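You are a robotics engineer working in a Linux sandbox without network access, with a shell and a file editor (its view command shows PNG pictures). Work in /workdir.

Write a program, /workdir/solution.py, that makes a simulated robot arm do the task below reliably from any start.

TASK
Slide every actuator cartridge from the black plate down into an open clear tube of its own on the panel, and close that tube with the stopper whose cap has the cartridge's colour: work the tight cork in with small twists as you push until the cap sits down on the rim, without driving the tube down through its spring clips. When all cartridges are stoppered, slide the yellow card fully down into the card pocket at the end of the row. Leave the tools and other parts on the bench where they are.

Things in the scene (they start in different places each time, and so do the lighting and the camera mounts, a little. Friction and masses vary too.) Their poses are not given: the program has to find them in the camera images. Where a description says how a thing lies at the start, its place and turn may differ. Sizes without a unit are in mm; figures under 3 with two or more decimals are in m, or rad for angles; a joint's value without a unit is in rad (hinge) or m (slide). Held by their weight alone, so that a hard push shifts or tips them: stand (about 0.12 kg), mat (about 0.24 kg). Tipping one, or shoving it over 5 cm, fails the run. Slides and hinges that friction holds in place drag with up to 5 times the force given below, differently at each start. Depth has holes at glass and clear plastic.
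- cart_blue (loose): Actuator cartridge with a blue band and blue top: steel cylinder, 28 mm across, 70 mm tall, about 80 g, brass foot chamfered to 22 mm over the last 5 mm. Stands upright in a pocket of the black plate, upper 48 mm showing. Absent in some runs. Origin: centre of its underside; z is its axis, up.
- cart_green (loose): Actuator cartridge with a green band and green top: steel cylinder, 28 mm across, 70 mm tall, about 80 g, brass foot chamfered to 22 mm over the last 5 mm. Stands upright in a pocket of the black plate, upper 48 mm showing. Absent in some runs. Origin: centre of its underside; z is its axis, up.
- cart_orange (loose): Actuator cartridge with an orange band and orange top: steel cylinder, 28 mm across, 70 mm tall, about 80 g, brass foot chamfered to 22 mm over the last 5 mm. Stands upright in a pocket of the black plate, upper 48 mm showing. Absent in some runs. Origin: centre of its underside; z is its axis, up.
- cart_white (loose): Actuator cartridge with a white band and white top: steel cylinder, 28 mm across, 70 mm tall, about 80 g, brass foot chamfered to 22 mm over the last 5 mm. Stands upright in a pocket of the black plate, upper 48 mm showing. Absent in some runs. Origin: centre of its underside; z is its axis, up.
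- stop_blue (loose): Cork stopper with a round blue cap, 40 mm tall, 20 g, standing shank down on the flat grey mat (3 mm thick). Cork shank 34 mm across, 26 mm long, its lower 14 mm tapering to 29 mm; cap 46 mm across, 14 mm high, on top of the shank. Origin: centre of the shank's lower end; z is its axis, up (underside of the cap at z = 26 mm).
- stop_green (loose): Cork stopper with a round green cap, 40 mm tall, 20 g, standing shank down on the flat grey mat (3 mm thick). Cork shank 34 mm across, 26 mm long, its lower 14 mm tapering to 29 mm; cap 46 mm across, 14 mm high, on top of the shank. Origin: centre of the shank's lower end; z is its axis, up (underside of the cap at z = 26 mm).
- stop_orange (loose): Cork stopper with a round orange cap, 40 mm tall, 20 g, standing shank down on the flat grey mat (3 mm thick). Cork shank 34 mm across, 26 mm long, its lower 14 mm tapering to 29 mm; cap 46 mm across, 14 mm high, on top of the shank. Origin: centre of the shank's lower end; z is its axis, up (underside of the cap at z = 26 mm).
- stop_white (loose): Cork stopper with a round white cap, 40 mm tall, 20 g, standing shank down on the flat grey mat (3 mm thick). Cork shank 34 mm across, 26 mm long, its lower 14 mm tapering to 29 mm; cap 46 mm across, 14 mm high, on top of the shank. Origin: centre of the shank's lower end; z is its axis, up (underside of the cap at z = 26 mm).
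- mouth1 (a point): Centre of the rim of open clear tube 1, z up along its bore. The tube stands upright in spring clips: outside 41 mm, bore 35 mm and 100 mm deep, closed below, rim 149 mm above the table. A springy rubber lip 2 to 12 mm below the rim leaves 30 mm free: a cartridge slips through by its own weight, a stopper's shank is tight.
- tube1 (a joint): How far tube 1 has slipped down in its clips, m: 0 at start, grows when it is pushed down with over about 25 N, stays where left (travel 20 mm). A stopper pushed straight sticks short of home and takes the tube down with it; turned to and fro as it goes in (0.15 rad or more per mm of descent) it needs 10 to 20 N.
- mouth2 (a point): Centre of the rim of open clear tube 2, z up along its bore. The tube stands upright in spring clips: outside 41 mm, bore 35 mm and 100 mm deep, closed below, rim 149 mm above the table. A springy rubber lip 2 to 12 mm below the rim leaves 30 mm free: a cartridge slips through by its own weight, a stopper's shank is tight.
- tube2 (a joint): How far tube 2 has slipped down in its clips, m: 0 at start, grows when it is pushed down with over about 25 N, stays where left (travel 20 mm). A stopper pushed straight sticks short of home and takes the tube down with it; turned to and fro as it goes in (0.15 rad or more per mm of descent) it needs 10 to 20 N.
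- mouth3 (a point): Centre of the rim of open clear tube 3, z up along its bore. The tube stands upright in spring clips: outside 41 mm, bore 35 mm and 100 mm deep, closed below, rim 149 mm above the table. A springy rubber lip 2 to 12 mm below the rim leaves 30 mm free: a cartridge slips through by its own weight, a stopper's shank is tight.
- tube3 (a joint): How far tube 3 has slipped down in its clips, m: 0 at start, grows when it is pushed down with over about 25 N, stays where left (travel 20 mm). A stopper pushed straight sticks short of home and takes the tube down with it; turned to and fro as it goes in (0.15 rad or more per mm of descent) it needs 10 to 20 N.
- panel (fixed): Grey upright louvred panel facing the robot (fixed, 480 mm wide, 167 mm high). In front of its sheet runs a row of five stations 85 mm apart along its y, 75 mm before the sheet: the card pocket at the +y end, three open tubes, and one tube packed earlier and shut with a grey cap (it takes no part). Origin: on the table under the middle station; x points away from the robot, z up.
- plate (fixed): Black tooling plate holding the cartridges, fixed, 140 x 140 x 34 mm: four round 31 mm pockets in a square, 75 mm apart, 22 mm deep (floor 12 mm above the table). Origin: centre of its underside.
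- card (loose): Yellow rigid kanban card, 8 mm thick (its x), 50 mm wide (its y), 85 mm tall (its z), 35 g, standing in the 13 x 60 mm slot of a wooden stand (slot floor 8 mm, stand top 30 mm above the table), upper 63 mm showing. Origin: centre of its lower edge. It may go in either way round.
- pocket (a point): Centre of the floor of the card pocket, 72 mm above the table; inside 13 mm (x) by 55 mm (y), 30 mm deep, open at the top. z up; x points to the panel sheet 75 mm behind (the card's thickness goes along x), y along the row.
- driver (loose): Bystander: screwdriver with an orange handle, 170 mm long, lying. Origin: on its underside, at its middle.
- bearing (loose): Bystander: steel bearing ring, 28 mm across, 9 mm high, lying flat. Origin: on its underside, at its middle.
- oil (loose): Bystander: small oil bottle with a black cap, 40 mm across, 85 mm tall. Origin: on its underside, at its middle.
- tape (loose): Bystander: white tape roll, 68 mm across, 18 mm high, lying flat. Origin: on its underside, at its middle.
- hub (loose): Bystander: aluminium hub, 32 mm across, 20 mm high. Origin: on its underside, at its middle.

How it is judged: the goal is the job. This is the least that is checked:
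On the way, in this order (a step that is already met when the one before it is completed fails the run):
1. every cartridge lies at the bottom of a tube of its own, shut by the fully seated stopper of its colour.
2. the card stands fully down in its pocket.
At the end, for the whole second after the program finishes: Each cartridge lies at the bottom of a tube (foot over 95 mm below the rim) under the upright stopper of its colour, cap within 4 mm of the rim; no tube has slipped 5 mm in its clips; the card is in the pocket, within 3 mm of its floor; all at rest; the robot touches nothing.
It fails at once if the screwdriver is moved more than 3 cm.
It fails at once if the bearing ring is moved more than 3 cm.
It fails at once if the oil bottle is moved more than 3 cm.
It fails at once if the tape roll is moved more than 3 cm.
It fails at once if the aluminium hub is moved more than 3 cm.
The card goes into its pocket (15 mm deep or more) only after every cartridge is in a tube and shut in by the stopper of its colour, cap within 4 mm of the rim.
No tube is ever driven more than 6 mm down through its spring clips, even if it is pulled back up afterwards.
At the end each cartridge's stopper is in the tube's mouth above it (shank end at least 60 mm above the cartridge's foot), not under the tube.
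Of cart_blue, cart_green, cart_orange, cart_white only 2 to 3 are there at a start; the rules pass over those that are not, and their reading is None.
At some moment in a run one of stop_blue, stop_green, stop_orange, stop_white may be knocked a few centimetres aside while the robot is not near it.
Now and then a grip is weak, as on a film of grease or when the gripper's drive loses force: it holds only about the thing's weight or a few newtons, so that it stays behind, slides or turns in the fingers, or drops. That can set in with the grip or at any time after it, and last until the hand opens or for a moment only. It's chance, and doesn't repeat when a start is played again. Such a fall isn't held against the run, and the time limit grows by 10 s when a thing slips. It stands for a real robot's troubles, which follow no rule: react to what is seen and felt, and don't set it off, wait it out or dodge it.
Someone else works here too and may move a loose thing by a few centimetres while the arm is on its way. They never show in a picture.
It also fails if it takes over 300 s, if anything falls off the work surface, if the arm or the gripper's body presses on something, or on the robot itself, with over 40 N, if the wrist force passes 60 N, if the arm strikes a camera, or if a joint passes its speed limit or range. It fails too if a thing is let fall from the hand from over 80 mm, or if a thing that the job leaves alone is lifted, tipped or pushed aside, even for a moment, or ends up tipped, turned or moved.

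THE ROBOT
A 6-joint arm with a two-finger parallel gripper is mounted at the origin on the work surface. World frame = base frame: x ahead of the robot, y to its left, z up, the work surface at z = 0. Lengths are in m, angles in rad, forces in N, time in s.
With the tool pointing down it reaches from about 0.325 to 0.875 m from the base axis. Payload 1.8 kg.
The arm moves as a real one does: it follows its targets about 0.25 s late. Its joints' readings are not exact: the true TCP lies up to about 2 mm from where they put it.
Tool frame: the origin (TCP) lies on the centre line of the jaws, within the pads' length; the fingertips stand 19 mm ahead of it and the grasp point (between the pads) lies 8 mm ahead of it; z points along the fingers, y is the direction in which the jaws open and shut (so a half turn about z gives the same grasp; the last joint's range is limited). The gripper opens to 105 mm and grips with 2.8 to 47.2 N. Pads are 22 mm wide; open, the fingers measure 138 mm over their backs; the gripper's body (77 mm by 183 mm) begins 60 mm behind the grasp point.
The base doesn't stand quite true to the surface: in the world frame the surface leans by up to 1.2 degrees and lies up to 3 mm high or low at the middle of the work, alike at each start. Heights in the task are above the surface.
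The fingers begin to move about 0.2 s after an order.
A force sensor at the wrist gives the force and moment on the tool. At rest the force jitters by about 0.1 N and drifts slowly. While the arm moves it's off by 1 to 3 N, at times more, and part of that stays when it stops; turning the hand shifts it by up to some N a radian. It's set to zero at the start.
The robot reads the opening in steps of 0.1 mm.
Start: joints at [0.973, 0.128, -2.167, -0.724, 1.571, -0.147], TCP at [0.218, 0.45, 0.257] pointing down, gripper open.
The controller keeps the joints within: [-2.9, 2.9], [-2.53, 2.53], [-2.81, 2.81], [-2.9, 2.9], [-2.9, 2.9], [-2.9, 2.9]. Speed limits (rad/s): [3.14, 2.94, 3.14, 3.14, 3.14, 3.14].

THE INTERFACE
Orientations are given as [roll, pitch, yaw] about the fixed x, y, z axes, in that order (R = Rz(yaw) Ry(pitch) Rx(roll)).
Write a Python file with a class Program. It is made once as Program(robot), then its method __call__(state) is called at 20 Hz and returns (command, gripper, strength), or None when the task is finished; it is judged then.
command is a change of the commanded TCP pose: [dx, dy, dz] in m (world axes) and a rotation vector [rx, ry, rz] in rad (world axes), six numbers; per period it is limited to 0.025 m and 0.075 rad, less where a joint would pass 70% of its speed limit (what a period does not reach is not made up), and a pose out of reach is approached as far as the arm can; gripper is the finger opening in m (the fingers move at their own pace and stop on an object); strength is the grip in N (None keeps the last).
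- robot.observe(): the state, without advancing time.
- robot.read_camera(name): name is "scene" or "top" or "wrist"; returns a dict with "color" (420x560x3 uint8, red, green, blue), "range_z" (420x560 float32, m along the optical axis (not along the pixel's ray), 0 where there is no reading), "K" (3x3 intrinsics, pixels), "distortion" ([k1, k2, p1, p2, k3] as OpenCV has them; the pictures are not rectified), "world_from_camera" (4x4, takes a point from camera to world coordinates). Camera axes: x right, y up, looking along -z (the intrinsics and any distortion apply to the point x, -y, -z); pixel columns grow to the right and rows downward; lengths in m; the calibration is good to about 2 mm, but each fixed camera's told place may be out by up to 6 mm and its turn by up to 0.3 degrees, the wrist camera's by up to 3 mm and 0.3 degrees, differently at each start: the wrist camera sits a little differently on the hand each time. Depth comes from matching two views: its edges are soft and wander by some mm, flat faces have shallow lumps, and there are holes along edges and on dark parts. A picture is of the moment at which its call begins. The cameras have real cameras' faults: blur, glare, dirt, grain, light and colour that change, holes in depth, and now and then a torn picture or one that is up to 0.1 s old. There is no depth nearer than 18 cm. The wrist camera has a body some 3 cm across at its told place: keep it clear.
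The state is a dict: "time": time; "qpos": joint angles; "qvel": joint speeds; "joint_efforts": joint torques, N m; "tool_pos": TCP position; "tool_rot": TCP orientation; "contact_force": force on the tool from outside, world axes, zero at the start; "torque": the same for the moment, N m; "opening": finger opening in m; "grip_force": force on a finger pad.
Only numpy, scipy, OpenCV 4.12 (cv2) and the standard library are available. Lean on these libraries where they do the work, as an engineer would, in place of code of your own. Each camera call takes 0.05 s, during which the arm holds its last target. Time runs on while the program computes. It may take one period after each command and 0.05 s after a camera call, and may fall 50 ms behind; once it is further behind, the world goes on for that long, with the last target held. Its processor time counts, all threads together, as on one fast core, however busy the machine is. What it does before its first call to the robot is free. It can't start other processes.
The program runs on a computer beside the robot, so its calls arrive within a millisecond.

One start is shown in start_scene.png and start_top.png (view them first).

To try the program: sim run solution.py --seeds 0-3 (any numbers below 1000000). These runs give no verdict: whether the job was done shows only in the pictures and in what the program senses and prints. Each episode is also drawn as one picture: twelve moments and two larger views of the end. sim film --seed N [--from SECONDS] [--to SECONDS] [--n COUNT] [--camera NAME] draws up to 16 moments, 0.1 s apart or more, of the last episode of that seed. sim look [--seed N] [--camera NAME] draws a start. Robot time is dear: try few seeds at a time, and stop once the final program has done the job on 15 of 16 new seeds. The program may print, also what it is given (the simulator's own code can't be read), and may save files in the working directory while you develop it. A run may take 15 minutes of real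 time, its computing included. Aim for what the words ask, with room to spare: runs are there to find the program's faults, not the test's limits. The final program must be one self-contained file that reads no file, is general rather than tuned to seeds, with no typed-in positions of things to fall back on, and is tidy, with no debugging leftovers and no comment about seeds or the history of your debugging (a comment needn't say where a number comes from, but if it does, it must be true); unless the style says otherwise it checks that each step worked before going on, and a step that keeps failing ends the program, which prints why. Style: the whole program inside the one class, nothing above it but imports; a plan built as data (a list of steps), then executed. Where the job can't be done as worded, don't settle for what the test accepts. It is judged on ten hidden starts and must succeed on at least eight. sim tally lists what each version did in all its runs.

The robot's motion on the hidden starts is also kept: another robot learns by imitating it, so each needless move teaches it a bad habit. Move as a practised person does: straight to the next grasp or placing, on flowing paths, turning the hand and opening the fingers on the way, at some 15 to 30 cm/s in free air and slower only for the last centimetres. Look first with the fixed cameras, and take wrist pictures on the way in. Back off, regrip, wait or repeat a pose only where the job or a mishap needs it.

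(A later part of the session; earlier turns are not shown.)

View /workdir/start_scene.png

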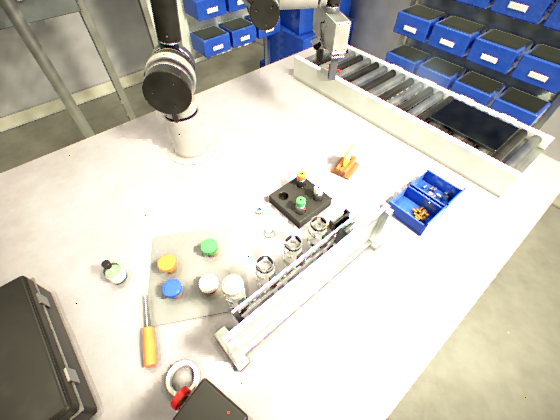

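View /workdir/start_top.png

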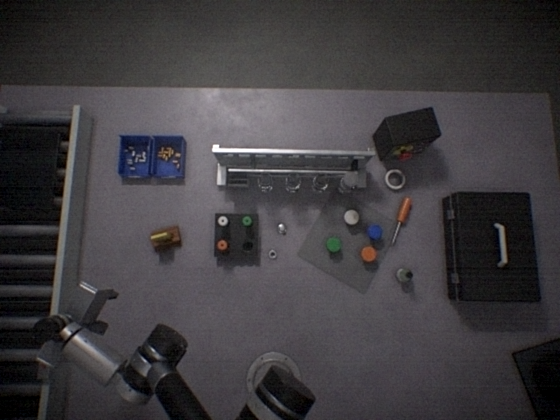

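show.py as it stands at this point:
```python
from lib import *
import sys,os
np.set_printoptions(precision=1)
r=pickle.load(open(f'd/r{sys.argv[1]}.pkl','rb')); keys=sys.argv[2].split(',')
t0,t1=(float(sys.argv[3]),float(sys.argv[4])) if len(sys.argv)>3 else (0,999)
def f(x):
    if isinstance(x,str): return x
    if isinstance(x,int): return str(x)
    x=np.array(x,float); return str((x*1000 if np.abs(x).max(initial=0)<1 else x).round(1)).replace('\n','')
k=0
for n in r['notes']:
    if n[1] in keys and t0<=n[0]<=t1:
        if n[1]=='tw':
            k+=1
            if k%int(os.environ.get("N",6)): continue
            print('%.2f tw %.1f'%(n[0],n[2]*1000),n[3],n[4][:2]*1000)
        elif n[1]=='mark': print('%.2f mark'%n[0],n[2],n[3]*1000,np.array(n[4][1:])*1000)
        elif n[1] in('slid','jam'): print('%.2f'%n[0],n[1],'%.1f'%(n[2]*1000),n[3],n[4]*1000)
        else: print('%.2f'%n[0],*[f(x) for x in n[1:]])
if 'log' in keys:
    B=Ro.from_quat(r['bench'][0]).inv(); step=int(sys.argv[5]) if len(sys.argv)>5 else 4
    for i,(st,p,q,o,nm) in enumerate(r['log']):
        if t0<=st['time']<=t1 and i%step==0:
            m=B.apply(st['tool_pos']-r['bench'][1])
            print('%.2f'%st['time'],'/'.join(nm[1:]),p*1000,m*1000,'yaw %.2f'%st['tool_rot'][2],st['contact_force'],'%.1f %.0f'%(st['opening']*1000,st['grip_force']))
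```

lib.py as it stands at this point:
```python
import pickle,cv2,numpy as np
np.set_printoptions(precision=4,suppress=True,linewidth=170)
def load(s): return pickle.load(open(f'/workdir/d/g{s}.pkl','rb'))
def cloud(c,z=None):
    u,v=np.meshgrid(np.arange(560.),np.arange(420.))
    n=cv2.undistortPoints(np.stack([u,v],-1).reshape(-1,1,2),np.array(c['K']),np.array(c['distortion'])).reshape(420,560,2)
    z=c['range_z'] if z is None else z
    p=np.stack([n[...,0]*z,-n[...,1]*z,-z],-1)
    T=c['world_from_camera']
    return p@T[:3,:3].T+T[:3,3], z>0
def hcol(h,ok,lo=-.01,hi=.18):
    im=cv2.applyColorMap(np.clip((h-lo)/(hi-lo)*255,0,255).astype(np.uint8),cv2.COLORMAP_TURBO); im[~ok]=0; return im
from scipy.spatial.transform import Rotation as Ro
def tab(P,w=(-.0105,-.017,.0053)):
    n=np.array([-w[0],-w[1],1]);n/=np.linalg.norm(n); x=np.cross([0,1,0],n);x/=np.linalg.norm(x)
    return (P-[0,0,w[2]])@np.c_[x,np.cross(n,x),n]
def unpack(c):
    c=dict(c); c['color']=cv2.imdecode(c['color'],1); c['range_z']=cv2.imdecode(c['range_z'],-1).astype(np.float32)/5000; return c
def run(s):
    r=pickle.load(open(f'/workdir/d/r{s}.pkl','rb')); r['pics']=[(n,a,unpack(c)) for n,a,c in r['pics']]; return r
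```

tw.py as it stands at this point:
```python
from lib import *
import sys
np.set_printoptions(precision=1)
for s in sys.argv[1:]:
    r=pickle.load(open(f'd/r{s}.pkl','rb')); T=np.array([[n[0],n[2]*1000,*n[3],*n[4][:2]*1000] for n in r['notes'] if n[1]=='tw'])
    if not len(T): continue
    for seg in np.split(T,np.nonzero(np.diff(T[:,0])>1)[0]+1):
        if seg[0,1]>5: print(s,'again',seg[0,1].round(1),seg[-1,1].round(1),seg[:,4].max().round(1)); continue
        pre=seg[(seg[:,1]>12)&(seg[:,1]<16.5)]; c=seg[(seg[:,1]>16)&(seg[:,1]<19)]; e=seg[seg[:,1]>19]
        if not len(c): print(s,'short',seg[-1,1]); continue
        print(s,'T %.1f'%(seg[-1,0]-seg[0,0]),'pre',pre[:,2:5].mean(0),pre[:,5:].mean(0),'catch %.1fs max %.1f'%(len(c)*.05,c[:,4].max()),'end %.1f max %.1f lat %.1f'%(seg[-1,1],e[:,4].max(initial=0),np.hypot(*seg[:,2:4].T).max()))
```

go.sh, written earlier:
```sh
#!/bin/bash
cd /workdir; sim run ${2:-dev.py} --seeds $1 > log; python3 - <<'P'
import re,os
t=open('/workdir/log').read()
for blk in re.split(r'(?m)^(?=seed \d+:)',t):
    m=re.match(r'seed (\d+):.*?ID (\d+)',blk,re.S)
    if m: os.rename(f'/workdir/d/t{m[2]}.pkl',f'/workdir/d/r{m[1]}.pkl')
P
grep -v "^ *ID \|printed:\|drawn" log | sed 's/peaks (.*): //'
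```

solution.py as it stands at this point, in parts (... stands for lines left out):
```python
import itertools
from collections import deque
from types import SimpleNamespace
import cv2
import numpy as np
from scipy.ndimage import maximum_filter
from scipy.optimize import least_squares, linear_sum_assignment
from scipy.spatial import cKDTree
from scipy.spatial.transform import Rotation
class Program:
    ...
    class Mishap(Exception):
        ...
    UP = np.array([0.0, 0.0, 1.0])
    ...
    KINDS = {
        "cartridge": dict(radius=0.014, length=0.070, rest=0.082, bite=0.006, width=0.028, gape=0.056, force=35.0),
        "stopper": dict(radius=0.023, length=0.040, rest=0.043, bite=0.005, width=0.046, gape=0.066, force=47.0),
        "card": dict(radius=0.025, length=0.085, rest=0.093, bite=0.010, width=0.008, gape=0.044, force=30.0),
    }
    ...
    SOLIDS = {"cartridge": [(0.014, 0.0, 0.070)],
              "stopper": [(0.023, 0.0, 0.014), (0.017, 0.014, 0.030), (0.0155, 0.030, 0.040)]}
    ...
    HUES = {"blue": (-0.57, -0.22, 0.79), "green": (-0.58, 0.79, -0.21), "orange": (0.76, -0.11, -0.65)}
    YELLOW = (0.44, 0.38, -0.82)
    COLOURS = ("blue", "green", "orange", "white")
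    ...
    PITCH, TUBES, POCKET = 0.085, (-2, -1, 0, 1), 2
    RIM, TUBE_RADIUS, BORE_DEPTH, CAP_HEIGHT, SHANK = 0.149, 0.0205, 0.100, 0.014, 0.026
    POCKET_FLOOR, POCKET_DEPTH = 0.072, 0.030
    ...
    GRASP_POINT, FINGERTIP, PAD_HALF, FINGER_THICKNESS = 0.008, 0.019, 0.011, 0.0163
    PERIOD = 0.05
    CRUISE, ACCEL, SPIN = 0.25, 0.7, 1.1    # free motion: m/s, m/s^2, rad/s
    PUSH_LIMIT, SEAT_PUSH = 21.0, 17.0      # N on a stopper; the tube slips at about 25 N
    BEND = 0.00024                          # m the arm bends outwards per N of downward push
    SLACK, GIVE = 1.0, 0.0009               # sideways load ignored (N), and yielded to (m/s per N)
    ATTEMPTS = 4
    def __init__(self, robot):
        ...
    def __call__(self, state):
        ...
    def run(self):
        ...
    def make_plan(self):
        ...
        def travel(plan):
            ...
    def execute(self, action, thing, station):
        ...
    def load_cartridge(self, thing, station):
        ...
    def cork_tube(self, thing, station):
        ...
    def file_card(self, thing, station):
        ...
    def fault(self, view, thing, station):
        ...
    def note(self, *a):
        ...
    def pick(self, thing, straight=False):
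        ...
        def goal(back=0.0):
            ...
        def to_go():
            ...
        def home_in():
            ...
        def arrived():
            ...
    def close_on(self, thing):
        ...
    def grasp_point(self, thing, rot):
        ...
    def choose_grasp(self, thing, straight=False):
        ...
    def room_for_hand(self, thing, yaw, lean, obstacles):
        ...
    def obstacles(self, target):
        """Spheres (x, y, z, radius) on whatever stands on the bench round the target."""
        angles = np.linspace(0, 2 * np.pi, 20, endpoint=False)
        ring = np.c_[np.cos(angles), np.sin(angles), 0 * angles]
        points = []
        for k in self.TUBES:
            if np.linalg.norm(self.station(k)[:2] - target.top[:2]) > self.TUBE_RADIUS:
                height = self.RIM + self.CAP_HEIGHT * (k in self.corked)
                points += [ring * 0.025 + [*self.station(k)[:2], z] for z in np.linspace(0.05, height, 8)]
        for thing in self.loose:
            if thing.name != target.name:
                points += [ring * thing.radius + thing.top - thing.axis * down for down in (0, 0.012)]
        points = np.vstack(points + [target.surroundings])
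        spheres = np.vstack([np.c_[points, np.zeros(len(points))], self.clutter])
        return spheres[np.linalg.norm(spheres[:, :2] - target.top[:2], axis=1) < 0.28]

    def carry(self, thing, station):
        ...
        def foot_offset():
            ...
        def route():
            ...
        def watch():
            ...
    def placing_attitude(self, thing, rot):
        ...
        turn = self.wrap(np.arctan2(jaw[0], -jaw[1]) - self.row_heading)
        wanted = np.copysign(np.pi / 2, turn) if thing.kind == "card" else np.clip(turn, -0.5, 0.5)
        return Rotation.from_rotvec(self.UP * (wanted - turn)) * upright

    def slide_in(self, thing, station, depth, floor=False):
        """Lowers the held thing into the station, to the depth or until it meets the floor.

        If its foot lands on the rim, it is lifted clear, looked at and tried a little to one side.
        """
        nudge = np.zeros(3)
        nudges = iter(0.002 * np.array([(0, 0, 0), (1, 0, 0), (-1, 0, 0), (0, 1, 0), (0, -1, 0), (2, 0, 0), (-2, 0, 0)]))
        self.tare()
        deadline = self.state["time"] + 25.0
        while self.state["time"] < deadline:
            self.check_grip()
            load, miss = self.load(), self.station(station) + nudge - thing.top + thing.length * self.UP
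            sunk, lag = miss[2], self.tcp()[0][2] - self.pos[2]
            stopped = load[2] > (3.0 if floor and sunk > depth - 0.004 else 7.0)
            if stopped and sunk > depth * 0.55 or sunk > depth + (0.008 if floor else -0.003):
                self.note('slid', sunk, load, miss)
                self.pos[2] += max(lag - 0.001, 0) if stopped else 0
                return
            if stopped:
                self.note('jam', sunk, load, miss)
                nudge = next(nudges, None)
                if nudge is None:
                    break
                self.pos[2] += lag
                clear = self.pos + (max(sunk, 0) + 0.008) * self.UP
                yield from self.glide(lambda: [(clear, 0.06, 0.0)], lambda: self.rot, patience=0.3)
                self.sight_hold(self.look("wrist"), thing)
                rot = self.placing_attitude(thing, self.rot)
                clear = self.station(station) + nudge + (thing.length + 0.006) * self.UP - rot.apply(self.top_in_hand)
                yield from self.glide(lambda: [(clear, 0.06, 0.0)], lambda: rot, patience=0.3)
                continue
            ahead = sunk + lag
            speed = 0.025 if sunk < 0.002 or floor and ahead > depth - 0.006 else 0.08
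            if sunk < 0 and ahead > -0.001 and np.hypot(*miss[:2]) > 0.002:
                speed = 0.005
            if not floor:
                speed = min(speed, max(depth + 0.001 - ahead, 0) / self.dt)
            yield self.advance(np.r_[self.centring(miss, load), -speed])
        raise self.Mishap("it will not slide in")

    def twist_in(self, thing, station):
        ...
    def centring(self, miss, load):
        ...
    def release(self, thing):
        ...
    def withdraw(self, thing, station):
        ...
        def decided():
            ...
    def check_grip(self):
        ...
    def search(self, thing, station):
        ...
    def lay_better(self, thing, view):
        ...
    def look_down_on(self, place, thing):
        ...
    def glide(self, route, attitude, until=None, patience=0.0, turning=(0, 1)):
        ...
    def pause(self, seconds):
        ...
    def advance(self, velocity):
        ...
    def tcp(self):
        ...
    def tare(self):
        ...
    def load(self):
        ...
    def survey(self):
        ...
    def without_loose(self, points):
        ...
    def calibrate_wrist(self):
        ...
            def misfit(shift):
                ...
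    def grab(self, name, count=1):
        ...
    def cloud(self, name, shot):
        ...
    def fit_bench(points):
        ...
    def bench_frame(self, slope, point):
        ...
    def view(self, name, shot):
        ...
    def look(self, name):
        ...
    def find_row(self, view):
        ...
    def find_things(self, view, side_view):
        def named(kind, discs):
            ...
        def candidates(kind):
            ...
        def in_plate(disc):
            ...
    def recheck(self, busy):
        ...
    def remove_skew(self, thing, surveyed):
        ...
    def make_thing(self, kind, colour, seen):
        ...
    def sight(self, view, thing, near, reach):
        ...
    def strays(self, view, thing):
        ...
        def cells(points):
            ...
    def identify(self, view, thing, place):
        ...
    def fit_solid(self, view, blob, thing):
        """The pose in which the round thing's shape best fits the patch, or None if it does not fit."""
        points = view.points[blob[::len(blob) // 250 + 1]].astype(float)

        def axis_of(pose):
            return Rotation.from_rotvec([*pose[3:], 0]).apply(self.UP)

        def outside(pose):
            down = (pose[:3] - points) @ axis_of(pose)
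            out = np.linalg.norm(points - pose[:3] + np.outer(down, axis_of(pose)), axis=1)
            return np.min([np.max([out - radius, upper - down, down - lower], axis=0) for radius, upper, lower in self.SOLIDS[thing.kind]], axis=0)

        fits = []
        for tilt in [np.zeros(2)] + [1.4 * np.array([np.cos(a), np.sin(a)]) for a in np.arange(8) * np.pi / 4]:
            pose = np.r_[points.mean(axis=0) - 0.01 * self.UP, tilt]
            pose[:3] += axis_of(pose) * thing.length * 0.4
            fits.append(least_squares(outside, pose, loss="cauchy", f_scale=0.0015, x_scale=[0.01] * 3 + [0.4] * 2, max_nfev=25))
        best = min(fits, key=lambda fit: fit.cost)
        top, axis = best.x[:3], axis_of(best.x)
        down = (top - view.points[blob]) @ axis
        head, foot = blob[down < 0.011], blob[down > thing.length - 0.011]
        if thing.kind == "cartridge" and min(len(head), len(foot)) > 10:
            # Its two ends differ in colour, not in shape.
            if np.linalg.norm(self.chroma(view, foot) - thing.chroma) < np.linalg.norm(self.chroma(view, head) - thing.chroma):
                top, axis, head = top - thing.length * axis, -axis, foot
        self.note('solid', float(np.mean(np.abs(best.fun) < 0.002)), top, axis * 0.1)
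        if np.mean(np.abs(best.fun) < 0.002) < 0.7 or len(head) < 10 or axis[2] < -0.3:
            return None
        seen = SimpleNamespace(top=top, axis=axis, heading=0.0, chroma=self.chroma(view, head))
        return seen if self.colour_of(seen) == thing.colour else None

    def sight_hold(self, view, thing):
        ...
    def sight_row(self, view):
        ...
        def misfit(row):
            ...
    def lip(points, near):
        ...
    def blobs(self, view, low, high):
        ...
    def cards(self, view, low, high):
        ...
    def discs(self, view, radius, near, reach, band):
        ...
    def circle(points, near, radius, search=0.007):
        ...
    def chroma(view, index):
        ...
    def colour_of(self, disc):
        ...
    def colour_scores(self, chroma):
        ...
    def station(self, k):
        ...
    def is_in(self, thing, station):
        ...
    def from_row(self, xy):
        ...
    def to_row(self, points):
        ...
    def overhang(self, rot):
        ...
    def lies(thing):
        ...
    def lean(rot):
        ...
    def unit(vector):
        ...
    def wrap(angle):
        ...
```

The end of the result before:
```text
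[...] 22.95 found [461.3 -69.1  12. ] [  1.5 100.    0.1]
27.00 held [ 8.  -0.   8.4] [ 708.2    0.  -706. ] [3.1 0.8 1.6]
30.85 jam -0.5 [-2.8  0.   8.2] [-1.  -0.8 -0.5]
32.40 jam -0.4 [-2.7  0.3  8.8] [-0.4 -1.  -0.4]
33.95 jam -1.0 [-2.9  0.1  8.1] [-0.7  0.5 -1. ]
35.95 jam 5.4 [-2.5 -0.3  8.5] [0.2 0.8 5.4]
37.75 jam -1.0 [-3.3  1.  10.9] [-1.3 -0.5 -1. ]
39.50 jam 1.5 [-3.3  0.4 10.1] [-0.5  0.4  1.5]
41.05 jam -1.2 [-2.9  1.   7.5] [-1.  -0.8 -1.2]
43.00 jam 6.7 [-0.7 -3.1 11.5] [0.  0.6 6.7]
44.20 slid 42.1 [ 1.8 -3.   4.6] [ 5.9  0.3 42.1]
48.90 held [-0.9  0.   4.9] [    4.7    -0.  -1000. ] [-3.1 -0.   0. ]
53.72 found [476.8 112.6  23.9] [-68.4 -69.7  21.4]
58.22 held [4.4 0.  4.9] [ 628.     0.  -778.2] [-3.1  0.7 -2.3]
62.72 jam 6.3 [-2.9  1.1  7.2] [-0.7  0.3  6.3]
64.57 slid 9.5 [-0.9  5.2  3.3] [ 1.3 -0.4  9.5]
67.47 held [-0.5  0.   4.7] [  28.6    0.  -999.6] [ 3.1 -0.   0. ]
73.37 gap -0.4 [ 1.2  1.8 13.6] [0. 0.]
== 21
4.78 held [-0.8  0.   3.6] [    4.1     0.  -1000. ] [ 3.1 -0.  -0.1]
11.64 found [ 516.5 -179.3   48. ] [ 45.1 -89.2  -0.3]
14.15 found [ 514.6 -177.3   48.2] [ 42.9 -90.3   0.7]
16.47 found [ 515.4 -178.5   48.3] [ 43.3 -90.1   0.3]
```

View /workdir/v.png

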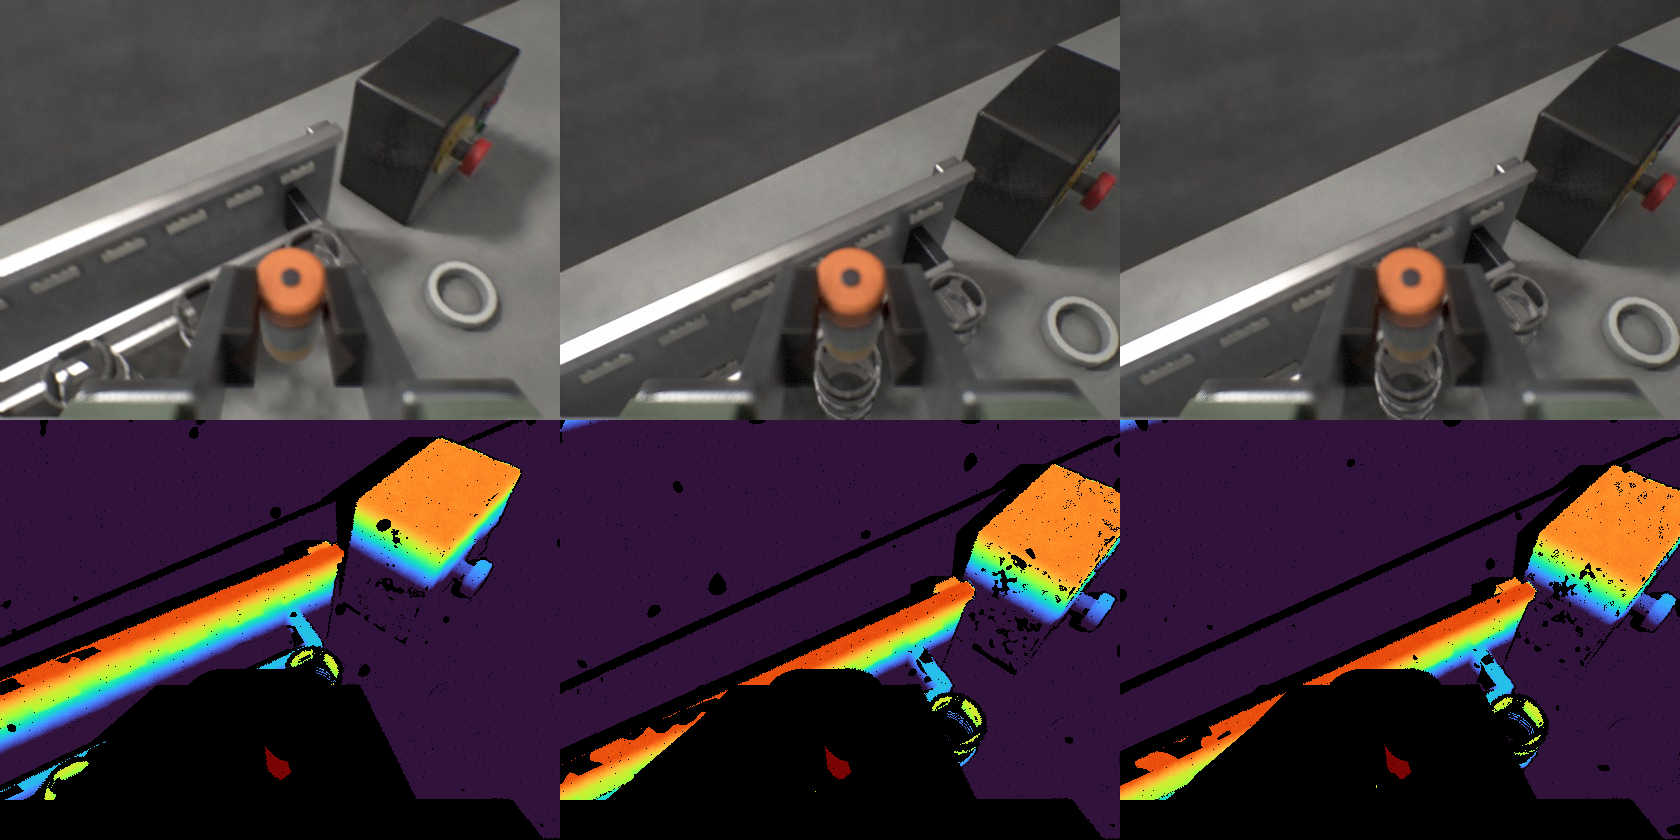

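```bash
cd /workdir; python3 - <<'E'
exec(open('/workdir/ed.py').read())
rep('''        return spheres[np.linalg.norm(spheres[:, :2] - target.top[:2], axis=1) < 0.28]
''','''        support = target.top[2] - target.radius if self.lies(target) else 0.0
        return spheres[(np.linalg.norm(spheres[:, :2] - target.top[:2], axis=1) < 0.28) & (spheres[:, 2] > support + 0.007)]
''')
rep('''                nudge = next(nudges, None)
                if nudge is None:
                    break
''','''                blind = next(nudges, None)
                if blind is None:
                    break
                felt = np.hypot(*load[:2]) > 2.0 and not floor
                nudge = (nudge - miss + 0.0025 * self.unit(load * [1, 1, 0])) * [1, 1, 0] if felt else blind
''')
rep('''looked at and tried a little to one side.''','''looked at and tried a little to one side:
        the way its chamfer pushes, or else in a fixed pattern.''')
save()
E
python3 show.py 19 solid,found,places 37 60; python3 - <<'E'
from lib import *
r=run(19); W=[(st,c) for n,st,c in r['pics'] if n=='wrist' and 38<st['time']]; ims=[]
print([round(w[0]['time'],1) for w in W])
for t in (40,43,53):
    st,c=min(W,key=lambda w:abs(w[0]['time']-t))
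    P,ok=cloud(c); P=tab(P); ims.append(np.vstack([c['color'][...,::-1],hcol(P[...,2],ok,0,.06)]))
cv2.imwrite('v.png',np.hstack(ims))
E
```

View /workdir/v.png

```text
39.23 places [[ 569.7 -100.6]]
40.73 solid 691.7 [552.3 -97.6  23.1] [-89.7  41.4 -15.5]
42.41 places [[ 569.6 -100.8]]
43.88 solid 700.4 [ 577.8 -105.    19.5] [ 96.    1.2 -28. ]
43.88 found [ 577.8 -105.    19.5] [ 96.    1.2 -28. ]
55.42 solid 593.4 [ 523.1 -142.6   27.8] [-86.7  -1.   49.8]
56.67 places [[ 538.7 -141.8]]
57.61 solid 637.9 [ 536.7 -142.5   42.2] [-3.2  3.8 99.9]
[38.9, 40.6, 42.1, 43.8, 55.3, 56.4, 57.5]
```

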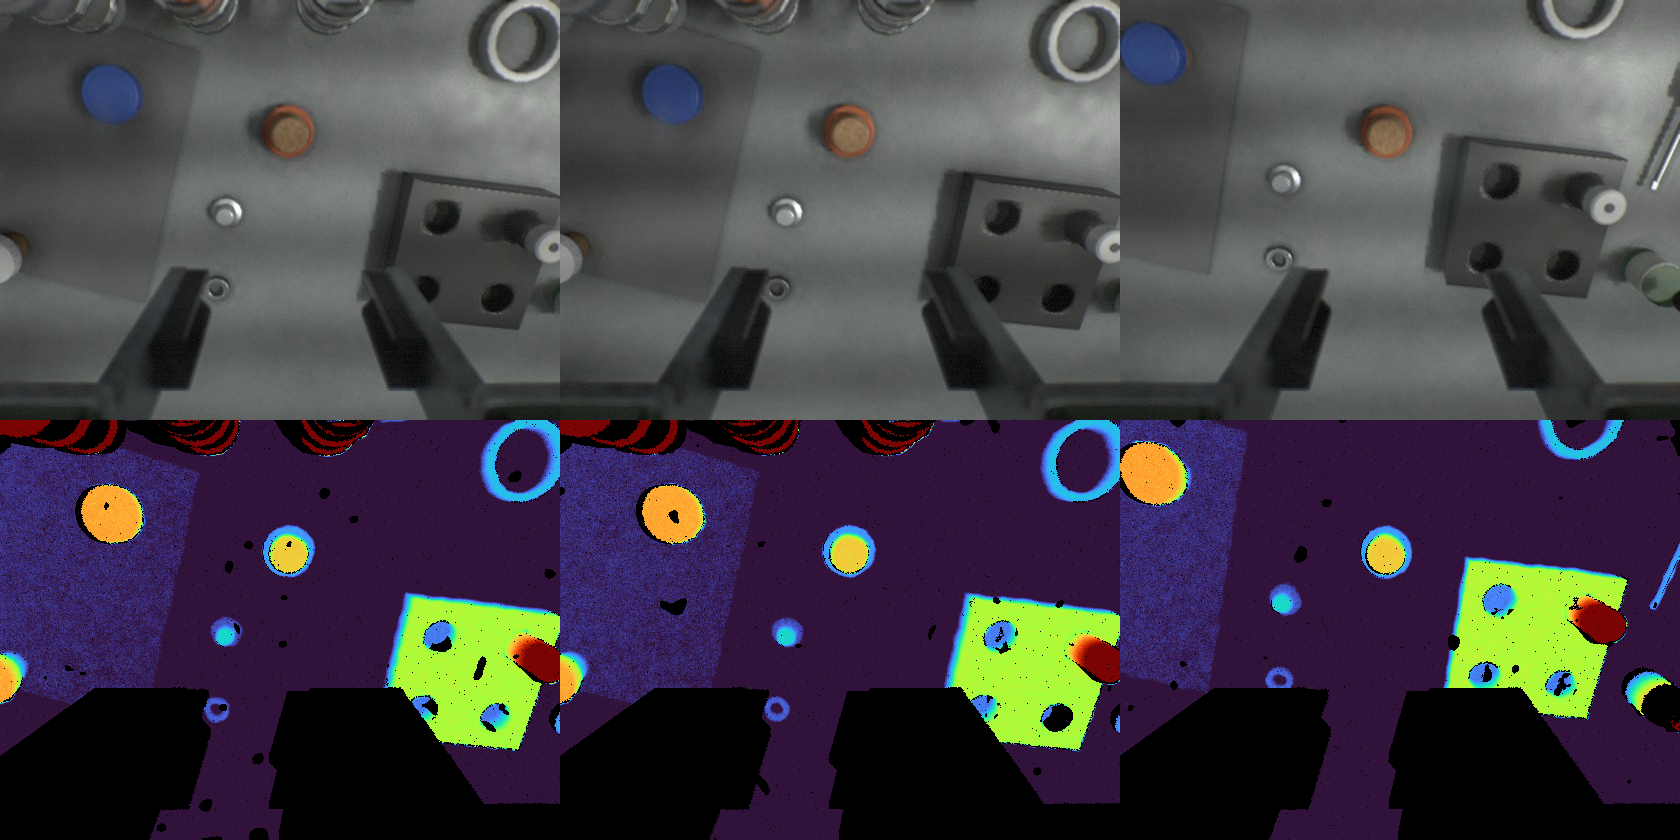

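```bash
cd /workdir; sed -i 's/< 0.002) < 0.7 or/< 0.002) < 0.85 or/' solution.py; cat >> t5.py <<'E'
    def twist_in(s,t,k):
        t0=s.state['time']+s.rng.uniform(.3,3.5) if 'tw' not in s.dropped else 1e9; s.dropped.add('tw')
        for o in super().twist_in(t,k):
            if s.state['time']>t0: s.strength=2.8
            yield o
E
./go.sh 21-24 t5.py; for s in 21 22 23 24; do echo == $s; python3 show.py $s solid,found,held,jam,slid,gap; done; python3 tw.py 21 22 23 24
```

```text
seed 21: ran (34.36 s, 1.06 s of it while the program computed)
  {'wrist_N': 7.98, 'joint_speed': 0.56}
    5.9 s, orange cartridge, try 1: it slipped out of the fingers
    25.1 s, orange stopper, try 1: it slipped out of the fingers
    28.5 s, orange stopper, try 2: the hand cannot get at it
    30.6 s, orange stopper, try 3: the hand cannot get at it
    32.7 s, orange stopper, try 4: the hand cannot get at it
    Stopped: the step with the orange stopper failed 4 times
seed 22: ran (68.66 s, 0.61 s of it while the program computed)
  {'wrist_N': 24.7, 'joint_speed': 0.48}
    5.8 s, green cartridge, try 1: it stayed behind
    17.3 s, green stopper, try 1: it slipped out of the fingers
    40.7 s, green stopper, try 2: it will not slide in
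    60.6 s, green stopper, try 3: it stands 8.6 mm too high
    Done.
seed 23: ran (57.69 s, 0.94 s of it while the program computed)
  {'wrist_N': 24.45, 'joint_speed': 0.62}; upsets: ['stop_white knocked at 37.3 s']
    5.2 s, blue cartridge, try 1: it slipped out of the fingers
    37.4 s, blue stopper, try 1: it slipped out of the fingers
    48.9 s, blue stopper, try 2: it stands 15.3 mm too high
    Done.
seed 24: ran (18.06 s, 0.76 s of it while the program computed)
  {'wrist_N': 5.71, 'joint_speed': 0.28}
    6.5 s, blue cartridge, try 1: it slipped out of the fingers
    11.9 s, blue cartridge, try 2: the hand cannot get at it
    14.2 s, blue cartridge, try 3: the hand cannot get at it
    16.5 s, blue cartridge, try 4: the hand cannot get at it
    Stopped: the step with the blue cartridge failed 4 times
4 run
== 21
4.75 held [-0.8  0.   3.6] [    4.1     0.  -1000. ] [ 3.1 -0.  -0.1]
11.71 solid 979.0 [ 512.5 -186.1   48.4] [ 43.2 -90.2   0.7]
11.71 found [ 512.5 -186.1   48.4] [ 43.2 -90.2   0.7]
15.26 held [8.2 0.  7.8] [ 706.6    0.  -707.6] [-3.1  0.8 -1.1]
19.51 slid 43.3 [-0.1 -0.  -0.2] [-0.1 -1.1 43.3]
24.01 held [-0.4  0.   4.7] [    3.9     0.  -1000. ] [ 3.1 -0.  -0.1]
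28.65 solid 982.4 [430.3 200.9  28.8] [33.2 88.8 31.9]
28.65 found [430.3 200.9  28.8] [33.2 88.8 31.9]
30.72 solid 977.9 [430.3 201.2  28.8] [32.4 89.5 30.7]
30.72 found [430.3 201.2  28.8] [32.4 89.5 30.7]
32.81 solid 963.4 [430.2 201.   28.7] [31.9 89.5 31.2]
32.81 found [430.2 201.   28.7] [31.9 89.5 31.2]
== 22
5.30 held [-0.6 -0.   3.7] [    3.9     0.  -1000. ] [ 3.1 -0.   0. ]
7.75 held [-0.7 -0.   3.8] [    3.8     0.  -1000. ] [ 3.1 -0.   0. ]
11.30 slid 48.2 [-0.2 -5.7  2.9] [-0.1 -1.1 48.2]
16.05 held [-0.8  0.   4.7] [    4.2    -0.  -1000. ] [-3.1 -0.   0. ]
20.91 solid 973.8 [435.8 249.5  29.4] [-20.7  92.7  31.4]
20.91 found [435.8 249.5  29.4] [-20.7  92.7  31.4]
24.96 held [ 3.1 -0.   5.4] [ 588.     0.  -808.8] [3.1 0.6 1.8]
28.91 jam 2.5 [-4.8  0.8  7.6] [-1.1  0.1  2.5]
30.71 jam 3.1 [-3.2  1.1  8.9] [-0.2 -0.3  3.1]
32.51 jam 2.9 [-2.5  0.6  8.5] [-0.8  0.2  2.9]
34.26 jam 1.3 [-2.1  1.5  9.4] [-0.9 -0.2  1.3]
35.86 jam 0.5 [-2.2  0.6  8.4] [-0.8 -0.8  0.5]
37.46 jam 0.5 [-2.1  1.7  9.3] [-0.7  0.1  0.5]
39.06 jam 0.5 [-2.6  2.1 10.2] [-0.9 -0.8  0.5]
40.71 jam 0.4 [-2.8  1.8  9.3] [-0.9 -0.7  0.4]
42.36 jam 2.8 [-4.9  0.1  9.7] [-0.7  0.3  2.8]
44.16 jam 3.2 [-2.9  1.1  8.3] [-0.3 -0.7  3.2]
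45.96 jam 3.0 [-2.6  0.3  8.1] [-0.7  0.3  3. ]
47.71 jam 1.2 [-2.6 -0.2  9.6] [-1.  -0.7  1.2]
49.31 jam 0.6 [-1.5  0.9  7.6] [-0.8 -0.7  0.6]
51.06 jam 2.8 [-5.1  1.7  8. ] [-0.8 -0.1  2.8]
52.96 slid 7.2 [-3.3 -3.9  7.2] [-0.1  0.   7.2]
55.91 held [-0.7  0.   4.9] [    3.7     0.  -1000. ] [ 3.1 -0.   0. ]
60.46 gap 8.6 [-0.1  0.4 22.6] [0. 0.]
60.56 gap 8.6 [ 0.1  0.5 22.6] [0. 0.]
60.66 gap 8.6 [ 0.   0.3 22.6] [0. 0.]
62.56 held [-0.7  0.   4.9] [    3.8     0.  -1000. ] [ 3.1 -0.   0. ]
66.71 gap -0.2 [-0.   0.5 13.8] [0. 0.]
== 23
3.80 held [-0.9  0.   3.8] [    4.2    -0.  -1000. ] [-3.1 -0.  -0.1]
11.70 solid 978.7 [443.1  34.6  14.2] [-22.8 -97.4   0.4]
11.70 found [443.1  34.6  14.2] [-22.8 -97.4   0.4]
15.53 held [ 5.1  0.  14. ] [956.1  -0.  292.9] [-3.1 -0.3 -1.8]
23.53 solid 991.2 [392.6 196.6  13.7] [-24.  -97.1  -0.1]
23.53 found [392.6 196.6  13.7] [-24.  -97.1  -0.1]
27.73 held [9.6 0.  8.5] [ 708.5    0.  -705.7] [-3.1  0.8 -1.8]
32.48 slid 41.1 [-1.6  1.   0.1] [-0.1  0.2 41.1]
36.28 held [-1.2  0.   5.7] [    3.5     0.  -1000. ] [ 3.1 -0.  -0.1]
40.27 solid 988.0 [ 569.6 -154.    42.6] [ -0.8  -1.2 100. ]
40.27 found [ 569.6 -154.    42.6] [ -0.8  -1.2 100. ]
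42.67 held [-1.1  0.   5.7] [    3.3     0.  -1000. ] [ 3.1 -0.  -0.1]
48.77 gap 15.2 [ 0.  -0.2 29.2] [0. 0.]
48.87 gap 15.3 [-0.3 -0.1 29.3] [0. 0.]
48.97 gap 15.3 [-0.1 -0.2 29.3] [0. 0.]
50.62 held [-1.4 -0.   5.9] [    3.6     0.  -1000. ] [ 3.1 -0.  -0.1]
55.77 gap 0.4 [ 0.7 -0.9 14.4] [0. 0.]
== 24
5.08 held [-0.7  0.   3.6] [    3.9     0.  -1000. ] [ 3.1 -0.  -0. ]
12.00 solid 995.9 [ 624.8 -119.4   15.5] [ 99.3 -12.    1.3]
12.00 found [ 624.8 -119.4   15.5] [ 99.3 -12.    1.3]
14.30 solid 983.4 [ 624.5 -119.4   15.6] [ 99.2 -12.3   1.3]
14.30 found [ 624.5 -119.4   15.6] [ 99.2 -12.3   1.3]
16.61 solid 969.0 [ 624.7 -119.6   15.3] [ 99.3 -12.2   0.6]
16.61 found [ 624.7 -119.6   15.3] [ 99.3 -12.2   0.6]
22 again 9.2 27.6 19.2
22 again 17.4 26.5 24.0
23 short 15.505663851730349
23 again 10.7 25.6 22.6
```

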